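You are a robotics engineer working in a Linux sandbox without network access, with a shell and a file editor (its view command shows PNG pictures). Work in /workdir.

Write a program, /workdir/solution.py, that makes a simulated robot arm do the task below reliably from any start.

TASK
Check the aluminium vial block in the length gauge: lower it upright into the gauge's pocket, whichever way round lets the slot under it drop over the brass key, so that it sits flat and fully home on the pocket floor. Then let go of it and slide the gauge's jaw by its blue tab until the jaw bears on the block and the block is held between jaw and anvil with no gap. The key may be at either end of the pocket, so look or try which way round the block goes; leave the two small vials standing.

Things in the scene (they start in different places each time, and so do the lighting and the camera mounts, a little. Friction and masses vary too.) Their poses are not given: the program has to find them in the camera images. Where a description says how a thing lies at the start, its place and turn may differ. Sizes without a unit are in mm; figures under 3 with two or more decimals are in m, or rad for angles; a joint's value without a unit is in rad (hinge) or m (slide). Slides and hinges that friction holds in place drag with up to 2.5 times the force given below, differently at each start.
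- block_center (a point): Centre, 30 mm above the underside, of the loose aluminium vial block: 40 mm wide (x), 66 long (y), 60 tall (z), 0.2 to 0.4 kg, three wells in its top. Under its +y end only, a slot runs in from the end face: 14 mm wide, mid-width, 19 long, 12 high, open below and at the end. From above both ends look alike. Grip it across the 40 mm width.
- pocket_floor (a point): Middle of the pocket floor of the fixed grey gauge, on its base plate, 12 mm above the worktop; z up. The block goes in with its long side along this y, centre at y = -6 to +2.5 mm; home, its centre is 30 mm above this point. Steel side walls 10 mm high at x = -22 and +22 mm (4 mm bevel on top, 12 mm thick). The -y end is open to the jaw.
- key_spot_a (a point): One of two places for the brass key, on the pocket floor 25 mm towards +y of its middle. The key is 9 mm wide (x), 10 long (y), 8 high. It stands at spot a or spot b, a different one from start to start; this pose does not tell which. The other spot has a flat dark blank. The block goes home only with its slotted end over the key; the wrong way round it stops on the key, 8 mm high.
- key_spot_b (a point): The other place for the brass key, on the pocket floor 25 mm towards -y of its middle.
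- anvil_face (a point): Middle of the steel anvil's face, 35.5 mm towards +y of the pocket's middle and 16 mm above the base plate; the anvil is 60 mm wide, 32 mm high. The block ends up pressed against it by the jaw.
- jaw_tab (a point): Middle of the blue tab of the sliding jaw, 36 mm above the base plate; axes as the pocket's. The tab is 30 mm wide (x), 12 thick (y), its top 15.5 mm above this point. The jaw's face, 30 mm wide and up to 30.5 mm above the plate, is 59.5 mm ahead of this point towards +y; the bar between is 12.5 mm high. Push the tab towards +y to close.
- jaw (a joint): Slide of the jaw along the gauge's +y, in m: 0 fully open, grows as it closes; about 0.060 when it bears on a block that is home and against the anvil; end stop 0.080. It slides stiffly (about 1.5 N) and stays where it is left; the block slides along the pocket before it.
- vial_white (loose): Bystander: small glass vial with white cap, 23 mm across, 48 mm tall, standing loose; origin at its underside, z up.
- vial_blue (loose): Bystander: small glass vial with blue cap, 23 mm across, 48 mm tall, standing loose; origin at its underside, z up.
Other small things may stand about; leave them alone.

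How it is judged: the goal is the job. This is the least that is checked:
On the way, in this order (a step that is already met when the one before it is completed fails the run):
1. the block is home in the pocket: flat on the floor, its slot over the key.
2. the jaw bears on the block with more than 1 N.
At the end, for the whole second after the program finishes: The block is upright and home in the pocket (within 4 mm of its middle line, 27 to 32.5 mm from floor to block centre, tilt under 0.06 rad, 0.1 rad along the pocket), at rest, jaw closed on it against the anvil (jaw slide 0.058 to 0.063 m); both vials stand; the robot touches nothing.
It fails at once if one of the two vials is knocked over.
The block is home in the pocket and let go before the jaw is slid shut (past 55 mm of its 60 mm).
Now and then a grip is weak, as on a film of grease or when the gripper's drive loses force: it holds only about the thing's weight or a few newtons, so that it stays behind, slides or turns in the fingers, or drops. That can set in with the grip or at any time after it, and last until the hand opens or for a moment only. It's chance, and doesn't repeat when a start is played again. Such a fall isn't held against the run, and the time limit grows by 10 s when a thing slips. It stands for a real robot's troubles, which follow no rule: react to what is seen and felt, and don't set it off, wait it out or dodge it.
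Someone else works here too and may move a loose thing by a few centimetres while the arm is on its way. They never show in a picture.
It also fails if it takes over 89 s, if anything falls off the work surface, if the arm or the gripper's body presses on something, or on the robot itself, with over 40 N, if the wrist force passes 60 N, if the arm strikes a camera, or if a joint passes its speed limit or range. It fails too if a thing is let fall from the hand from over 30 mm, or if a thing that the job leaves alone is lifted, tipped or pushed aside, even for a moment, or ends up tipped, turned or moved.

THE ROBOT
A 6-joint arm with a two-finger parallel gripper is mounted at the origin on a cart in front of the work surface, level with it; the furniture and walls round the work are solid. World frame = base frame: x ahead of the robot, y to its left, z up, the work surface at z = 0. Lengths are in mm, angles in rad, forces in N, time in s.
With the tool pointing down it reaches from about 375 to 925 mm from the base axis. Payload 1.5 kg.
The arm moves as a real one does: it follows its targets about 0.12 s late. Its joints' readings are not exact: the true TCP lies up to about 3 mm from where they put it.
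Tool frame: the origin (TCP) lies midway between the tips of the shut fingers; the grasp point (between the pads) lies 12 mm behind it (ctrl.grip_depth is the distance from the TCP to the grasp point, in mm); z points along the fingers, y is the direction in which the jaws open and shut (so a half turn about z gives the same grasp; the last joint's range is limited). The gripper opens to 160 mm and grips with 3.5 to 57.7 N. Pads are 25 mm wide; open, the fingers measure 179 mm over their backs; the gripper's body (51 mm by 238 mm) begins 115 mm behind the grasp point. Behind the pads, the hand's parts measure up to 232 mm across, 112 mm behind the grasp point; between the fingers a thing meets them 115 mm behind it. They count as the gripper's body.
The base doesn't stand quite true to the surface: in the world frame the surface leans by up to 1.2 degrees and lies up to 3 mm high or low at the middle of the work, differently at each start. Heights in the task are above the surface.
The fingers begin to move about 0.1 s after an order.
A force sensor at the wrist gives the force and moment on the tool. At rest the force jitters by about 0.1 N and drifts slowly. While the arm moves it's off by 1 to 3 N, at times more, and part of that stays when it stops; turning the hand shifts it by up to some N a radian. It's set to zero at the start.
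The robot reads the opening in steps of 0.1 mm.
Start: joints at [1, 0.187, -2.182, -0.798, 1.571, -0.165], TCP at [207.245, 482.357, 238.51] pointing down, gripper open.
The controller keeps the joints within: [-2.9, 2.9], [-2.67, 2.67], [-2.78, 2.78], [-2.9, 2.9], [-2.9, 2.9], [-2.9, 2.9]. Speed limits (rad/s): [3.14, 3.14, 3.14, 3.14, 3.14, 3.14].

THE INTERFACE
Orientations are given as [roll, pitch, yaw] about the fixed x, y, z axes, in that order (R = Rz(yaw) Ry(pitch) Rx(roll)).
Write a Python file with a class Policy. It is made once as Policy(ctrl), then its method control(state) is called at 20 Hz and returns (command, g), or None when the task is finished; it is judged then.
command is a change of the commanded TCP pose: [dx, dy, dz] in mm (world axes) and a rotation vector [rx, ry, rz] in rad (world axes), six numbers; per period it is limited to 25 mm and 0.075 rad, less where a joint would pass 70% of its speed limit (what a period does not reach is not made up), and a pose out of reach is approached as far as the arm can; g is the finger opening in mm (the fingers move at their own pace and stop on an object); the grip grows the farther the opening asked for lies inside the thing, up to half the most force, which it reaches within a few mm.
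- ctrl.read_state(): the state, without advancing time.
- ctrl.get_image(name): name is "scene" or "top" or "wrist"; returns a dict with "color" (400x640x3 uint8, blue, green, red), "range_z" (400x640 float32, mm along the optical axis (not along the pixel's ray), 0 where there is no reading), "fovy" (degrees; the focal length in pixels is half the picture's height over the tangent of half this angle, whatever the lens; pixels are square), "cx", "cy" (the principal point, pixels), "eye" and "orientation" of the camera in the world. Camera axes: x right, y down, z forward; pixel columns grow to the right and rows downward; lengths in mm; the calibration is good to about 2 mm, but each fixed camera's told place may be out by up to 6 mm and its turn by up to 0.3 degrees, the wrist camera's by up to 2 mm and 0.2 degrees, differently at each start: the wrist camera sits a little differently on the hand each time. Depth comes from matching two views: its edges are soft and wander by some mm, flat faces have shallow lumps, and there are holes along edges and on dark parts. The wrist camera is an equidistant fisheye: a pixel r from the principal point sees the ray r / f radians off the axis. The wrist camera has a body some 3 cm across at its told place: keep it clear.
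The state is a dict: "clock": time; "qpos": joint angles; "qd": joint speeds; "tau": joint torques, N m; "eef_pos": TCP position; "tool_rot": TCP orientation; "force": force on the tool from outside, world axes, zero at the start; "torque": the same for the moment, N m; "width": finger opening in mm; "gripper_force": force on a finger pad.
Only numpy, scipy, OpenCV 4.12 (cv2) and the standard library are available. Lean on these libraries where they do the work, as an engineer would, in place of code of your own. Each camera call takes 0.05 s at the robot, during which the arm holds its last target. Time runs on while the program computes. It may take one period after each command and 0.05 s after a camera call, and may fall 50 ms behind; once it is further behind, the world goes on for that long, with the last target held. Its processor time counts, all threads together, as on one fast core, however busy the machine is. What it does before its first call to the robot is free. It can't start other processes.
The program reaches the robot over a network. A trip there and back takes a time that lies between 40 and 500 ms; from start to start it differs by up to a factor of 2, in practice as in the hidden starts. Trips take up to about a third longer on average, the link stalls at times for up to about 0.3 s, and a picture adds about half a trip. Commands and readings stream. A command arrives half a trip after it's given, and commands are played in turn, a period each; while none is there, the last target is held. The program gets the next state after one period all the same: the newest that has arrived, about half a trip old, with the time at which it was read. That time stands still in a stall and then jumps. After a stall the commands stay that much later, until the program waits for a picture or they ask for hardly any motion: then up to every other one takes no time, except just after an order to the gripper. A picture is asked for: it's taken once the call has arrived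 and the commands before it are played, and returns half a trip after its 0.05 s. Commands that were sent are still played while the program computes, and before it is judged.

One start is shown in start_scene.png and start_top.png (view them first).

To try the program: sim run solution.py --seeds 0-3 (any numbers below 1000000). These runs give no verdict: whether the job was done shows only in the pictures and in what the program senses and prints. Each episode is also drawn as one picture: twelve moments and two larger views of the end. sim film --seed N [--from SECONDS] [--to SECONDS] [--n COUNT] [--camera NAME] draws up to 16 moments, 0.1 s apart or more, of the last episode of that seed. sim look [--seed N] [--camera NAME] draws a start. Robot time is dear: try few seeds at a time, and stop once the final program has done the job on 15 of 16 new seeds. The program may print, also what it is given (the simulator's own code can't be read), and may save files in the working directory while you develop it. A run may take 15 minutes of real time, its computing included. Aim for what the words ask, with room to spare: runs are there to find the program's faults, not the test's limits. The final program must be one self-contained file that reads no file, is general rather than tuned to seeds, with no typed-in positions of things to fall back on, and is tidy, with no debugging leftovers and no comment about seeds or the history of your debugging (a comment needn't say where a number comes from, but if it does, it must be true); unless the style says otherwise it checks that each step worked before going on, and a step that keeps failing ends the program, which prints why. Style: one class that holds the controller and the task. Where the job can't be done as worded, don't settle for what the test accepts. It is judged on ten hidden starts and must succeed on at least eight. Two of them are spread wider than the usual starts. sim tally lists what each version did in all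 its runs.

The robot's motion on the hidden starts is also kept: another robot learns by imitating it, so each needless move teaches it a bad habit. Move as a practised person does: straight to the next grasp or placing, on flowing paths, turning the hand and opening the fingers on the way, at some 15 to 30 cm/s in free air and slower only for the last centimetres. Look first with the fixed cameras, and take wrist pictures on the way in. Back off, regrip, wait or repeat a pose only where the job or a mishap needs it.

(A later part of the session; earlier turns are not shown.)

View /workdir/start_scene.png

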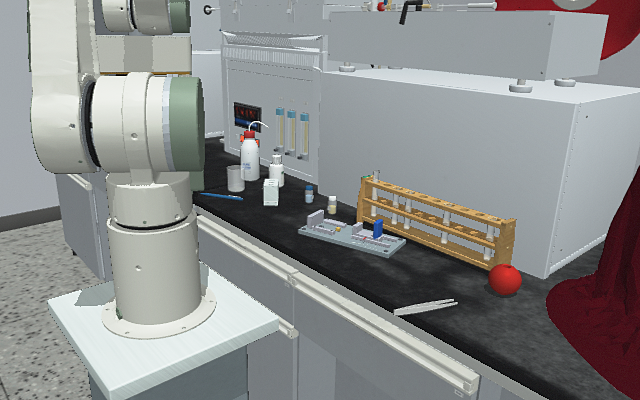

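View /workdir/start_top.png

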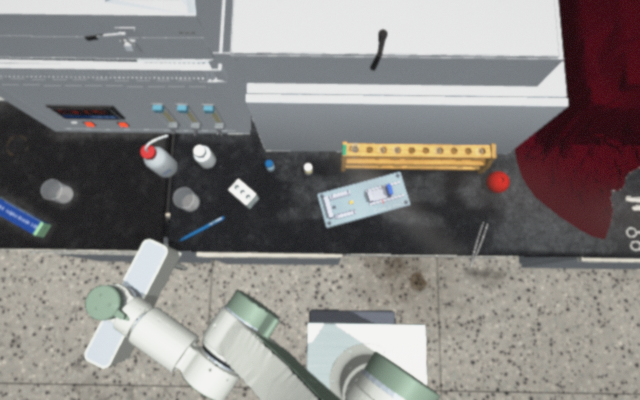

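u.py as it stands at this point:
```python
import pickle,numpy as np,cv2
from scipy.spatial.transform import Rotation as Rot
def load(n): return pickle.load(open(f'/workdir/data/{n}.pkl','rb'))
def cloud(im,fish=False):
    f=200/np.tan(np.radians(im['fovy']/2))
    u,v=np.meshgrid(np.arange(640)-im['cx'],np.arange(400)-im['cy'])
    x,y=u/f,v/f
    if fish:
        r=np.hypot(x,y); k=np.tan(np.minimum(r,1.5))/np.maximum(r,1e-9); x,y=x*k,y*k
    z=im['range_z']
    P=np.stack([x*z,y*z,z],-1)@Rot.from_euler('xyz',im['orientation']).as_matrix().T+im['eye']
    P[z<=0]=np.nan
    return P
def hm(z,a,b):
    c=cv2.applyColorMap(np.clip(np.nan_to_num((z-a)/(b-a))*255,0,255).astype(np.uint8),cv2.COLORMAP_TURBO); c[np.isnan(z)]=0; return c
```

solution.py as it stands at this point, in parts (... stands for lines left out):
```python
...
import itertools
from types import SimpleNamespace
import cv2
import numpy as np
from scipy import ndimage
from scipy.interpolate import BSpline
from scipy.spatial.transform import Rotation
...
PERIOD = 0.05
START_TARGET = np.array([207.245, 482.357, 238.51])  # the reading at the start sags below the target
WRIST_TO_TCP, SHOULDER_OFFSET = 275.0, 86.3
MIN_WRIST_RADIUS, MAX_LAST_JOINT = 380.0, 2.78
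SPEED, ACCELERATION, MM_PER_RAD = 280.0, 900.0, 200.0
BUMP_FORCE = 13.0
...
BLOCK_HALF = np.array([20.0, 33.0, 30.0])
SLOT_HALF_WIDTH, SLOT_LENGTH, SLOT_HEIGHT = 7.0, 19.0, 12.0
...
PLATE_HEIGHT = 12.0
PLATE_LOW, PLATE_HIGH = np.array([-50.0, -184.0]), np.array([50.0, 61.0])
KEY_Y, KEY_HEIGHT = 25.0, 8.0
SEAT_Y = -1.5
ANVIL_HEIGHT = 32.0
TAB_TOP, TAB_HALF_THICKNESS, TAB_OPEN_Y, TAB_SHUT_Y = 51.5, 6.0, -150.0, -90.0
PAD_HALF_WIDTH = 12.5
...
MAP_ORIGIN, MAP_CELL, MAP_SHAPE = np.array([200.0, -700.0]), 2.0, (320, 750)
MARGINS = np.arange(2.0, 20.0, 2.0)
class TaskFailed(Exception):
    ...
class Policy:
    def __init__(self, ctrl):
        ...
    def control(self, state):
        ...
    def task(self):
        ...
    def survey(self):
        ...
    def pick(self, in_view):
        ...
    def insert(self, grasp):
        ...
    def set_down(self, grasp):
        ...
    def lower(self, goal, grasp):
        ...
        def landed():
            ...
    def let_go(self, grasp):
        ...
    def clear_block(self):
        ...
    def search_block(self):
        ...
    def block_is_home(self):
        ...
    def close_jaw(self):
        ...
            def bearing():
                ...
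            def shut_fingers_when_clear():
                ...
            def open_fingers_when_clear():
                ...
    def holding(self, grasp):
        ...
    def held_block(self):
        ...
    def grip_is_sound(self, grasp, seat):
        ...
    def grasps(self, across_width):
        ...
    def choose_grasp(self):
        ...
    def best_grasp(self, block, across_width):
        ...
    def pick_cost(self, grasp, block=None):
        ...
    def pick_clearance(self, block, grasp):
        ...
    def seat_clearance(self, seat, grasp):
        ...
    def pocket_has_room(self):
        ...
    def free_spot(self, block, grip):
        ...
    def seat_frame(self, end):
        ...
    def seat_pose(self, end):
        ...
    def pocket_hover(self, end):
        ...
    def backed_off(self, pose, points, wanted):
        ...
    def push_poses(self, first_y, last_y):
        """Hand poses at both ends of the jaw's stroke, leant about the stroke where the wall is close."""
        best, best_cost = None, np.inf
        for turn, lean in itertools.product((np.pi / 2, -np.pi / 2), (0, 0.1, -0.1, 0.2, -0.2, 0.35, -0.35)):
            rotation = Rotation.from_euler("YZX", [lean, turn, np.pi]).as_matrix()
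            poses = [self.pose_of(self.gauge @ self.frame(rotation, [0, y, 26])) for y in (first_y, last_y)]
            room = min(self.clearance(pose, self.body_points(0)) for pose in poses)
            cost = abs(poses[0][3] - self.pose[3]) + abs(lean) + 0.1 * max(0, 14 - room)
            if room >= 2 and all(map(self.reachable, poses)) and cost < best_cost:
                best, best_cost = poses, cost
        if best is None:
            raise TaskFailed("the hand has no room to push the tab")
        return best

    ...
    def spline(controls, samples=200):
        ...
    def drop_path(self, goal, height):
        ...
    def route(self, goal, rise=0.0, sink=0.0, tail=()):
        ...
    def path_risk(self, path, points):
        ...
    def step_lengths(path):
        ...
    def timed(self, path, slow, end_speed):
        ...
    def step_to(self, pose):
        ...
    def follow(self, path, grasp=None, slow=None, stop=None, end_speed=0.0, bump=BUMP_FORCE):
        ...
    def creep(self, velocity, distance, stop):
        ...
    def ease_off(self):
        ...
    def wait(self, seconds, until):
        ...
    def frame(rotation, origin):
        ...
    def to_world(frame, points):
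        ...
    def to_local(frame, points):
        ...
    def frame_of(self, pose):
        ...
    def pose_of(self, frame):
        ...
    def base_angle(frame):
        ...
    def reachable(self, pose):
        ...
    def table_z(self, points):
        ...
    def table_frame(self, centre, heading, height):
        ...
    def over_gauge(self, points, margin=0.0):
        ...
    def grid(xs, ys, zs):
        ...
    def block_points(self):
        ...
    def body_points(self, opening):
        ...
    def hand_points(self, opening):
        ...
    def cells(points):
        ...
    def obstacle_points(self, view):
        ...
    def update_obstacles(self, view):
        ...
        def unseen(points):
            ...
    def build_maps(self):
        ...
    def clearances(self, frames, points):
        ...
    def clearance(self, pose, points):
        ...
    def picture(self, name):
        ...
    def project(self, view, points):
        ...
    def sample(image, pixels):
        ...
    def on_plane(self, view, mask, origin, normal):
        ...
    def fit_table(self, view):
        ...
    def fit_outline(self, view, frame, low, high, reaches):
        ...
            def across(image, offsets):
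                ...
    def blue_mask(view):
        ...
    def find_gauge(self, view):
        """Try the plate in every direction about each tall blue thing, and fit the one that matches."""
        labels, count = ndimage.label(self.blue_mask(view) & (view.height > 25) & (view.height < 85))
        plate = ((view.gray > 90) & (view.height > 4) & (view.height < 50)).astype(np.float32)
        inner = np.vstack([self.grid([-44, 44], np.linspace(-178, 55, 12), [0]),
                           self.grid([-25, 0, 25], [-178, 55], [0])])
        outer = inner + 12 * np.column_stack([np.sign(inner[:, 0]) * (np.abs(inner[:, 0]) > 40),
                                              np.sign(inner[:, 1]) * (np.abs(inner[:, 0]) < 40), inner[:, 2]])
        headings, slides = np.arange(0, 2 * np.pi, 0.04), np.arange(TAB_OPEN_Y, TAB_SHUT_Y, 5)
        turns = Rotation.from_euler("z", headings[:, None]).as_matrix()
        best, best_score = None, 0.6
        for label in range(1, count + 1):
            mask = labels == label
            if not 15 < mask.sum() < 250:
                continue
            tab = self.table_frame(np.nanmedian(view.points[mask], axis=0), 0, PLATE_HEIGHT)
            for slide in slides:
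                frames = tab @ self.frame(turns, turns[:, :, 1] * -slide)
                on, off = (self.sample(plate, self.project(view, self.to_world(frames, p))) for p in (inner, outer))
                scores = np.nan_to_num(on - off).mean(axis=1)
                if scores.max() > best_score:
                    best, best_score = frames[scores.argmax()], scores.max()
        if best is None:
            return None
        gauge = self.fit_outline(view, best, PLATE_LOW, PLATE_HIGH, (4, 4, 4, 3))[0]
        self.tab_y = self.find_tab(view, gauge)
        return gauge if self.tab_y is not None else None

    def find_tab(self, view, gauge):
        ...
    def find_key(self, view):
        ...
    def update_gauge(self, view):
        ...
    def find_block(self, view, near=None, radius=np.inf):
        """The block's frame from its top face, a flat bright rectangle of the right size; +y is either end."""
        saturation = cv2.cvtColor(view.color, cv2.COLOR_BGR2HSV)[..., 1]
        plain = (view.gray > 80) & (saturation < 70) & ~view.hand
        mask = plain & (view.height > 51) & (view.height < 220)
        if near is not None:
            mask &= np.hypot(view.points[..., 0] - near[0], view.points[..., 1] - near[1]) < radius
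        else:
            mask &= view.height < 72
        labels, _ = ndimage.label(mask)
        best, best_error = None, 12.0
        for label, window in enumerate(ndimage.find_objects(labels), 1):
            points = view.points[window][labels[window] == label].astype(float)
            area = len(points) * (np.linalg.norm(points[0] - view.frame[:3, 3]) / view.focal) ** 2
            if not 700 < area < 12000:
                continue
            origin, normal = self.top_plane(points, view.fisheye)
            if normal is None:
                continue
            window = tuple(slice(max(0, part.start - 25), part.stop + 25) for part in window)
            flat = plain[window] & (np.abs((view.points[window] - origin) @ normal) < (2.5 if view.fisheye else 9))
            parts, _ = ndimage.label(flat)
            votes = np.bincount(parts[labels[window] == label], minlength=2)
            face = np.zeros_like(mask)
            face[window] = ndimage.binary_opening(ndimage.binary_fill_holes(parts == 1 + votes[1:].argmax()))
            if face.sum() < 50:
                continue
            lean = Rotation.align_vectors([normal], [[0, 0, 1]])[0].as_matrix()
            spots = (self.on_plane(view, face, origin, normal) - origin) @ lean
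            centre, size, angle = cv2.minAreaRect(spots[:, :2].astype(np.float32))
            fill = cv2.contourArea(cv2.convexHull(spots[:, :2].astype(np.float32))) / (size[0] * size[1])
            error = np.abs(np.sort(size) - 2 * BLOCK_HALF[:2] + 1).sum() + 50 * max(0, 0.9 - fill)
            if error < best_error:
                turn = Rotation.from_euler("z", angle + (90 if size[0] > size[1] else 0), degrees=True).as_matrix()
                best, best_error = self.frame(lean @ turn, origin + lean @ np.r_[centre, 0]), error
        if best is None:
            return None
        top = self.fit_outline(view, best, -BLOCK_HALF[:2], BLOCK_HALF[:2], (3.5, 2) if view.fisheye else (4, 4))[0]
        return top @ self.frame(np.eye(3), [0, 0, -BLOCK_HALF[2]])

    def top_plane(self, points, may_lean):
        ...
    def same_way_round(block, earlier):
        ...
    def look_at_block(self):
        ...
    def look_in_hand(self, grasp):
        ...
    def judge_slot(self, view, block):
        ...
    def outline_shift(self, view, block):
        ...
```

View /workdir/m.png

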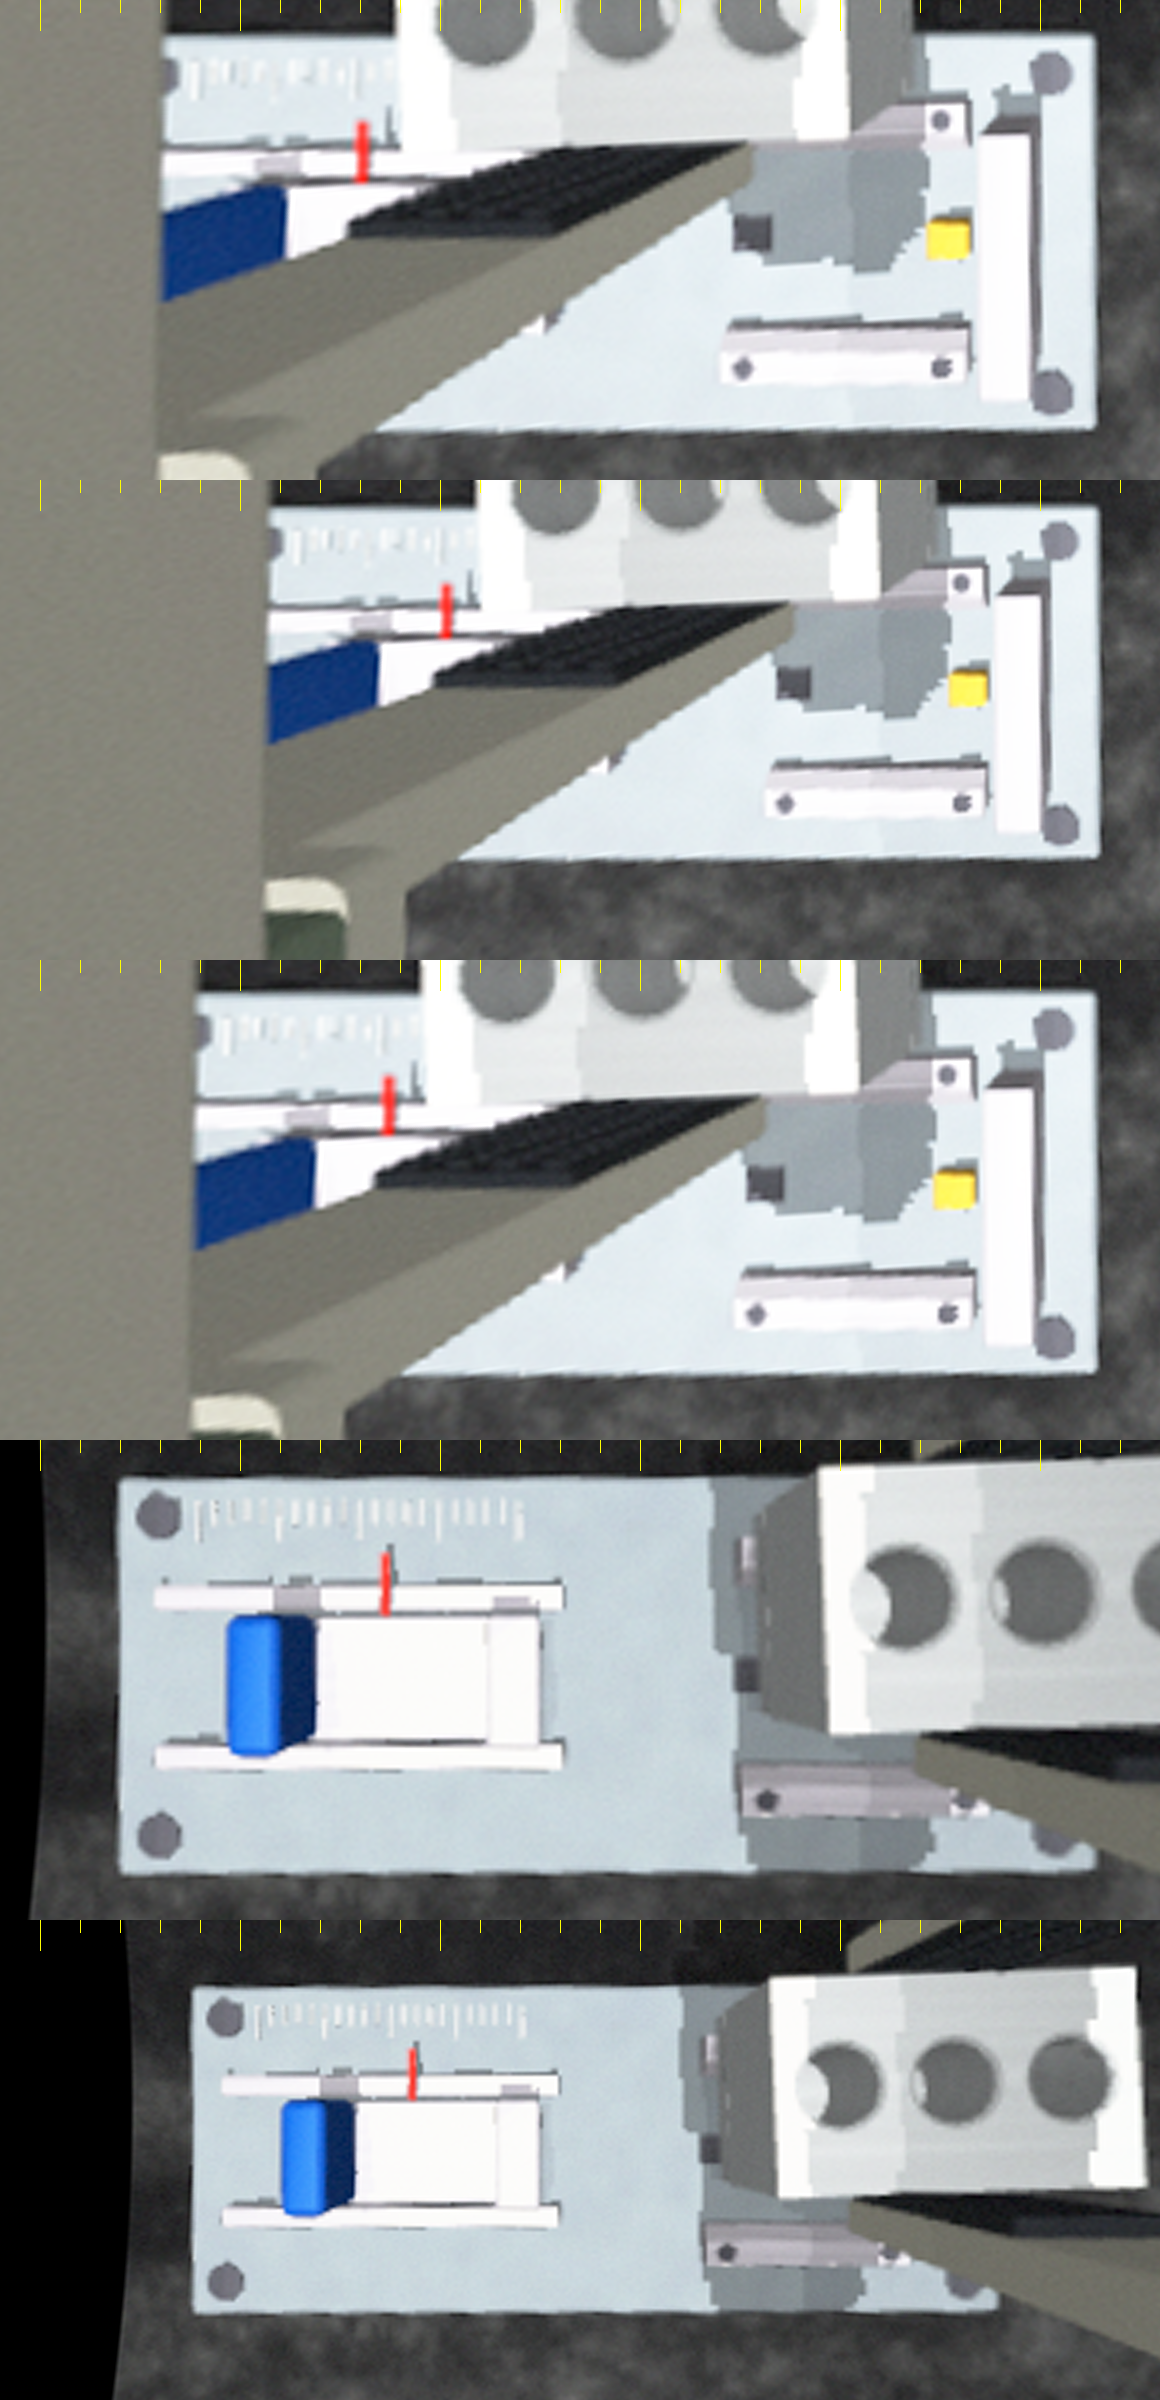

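```bash
cd /workdir; cat > t5.py <<'E'
from u import *
src=open('solution.py').read().replace("            if error < best_error:","            print('  ',np.round(np.sort(size)),round(fill,2),round(error,1),end='')\n            if error < best_error:").replace("        if best is None:\n            return None\n        gauge =","        print('gs',round(best_score,2),end='')\n        if best is None:\n            return None\n        gauge =")
S={};exec(src,S)
class C:
    grip_depth=11.5
    def __init__(s,d): s.d=d
    def get_image(s,n): return s.d[n]
    def read_state(s): return s.d['st']
for i in range(24):
    d=load(f'cap_{i}');p=S['Policy'](C(d));v=p.picture('top');p.fit_table(v);print(i,end=' ');g=p.find_gauge(v);b=p.find_block(v);print(' ',g is not None,b is not None)
E
python3 t5.py
```

```text
0 gs 0.99   [18. 38.] 0.78 54.2   [23. 51.] 0.74 38.4   [40. 62.] 0.88 4.7  True True
1 gs 0.98   [  9. 101.] 0.87 67.2   [19. 42.] 0.81 48.3   [28. 54.] 0.74 29.5   [18. 61.] 0.74 32.5  True False
2 gs 0.99   [22. 44.] 0.7 47.7   [35. 61.] 0.88 8.7  True True
3 gs 0.96   [ 10. 202.] 0.82 170.7   [36. 65.] 0.85 6.0  True True
4 gs 0.94   [21. 50.] 0.87 35.0   [40. 60.] 0.88 7.0  True True
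5 gs 0.97   [41. 56.] 0.89 10.9   [24. 52.] 0.77 33.9  True True
6 gs 0.98   [23. 44.] 0.77 44.0   [37. 59.] 0.89 8.9  True True
7 gs 0.96   [31. 50.] 0.79 29.6   [38. 59.] 0.89 8.2  True True
8 gs 0.99   [22. 45.] 0.75 44.1   [38. 57.] 0.9 9.6   [17. 48.] 0.76 45.9  True True
9 gs 1.0   [22. 41.] 0.78 47.2   [19. 47.] 0.72 47.4   [34. 61.] 0.89 9.7  True True
10 gs 0.93   [21. 45.] 0.81 42.6   [29. 62.] 0.93 12.7  True False
11 gs 0.99   [25. 49.] 0.75 37.2   [36. 62.] 0.9 6.5  True True
12 gs 0.96   [  8. 122.] 0.9 88.2   [25. 46.] 0.77 39.8   [37. 52.] 0.91 15.5  True False
13 gs 0.98   [39. 56.] 0.94 8.7   [28. 50.] 0.75 33.4  True True
14 gs 1.0   [ 9. 81.] 0.8 51.0   [25. 50.] 0.75 36.1   [43. 59.] 0.84 12.9  True False
15 gs 0.97   [ 12. 171.] 0.79 138.7   [24. 47.] 0.72 42.1   [35. 63.] 0.94 6.5  True True
16 gs 0.99   [ 11. 120.] 0.79 89.3   [38. 58.] 0.91 7.8   [26. 50.] 0.74 36.0  True True
17 gs 0.97   [41. 65.] 0.85 5.0   [26. 50.] 0.77 35.0  True True
18 gs 0.89   [21. 41.] 0.71 51.9   [21. 49.] 0.71 43.2   [39. 65.] 0.88 1.4  True True
19 gs 0.96   [ 12. 108.] 0.82 73.1   [22. 53.] 0.79 34.4   [37. 64.] 0.88 4.1  True True
20 gs 0.95   [24. 50.] 0.72 39.7   [38. 57.] 0.88 10.2  True True
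21 gs 0.96   [24. 56.] 0.78 30.1   [46. 53.] 0.75 26.4  True False
22 gs 0.97   [25. 48.] 0.76 38.2   [17. 59.] 0.74 35.5  True False
23 gs 1.0   [37. 58.] 0.87 11.0   [21. 47.] 0.76 43.7  True True
```

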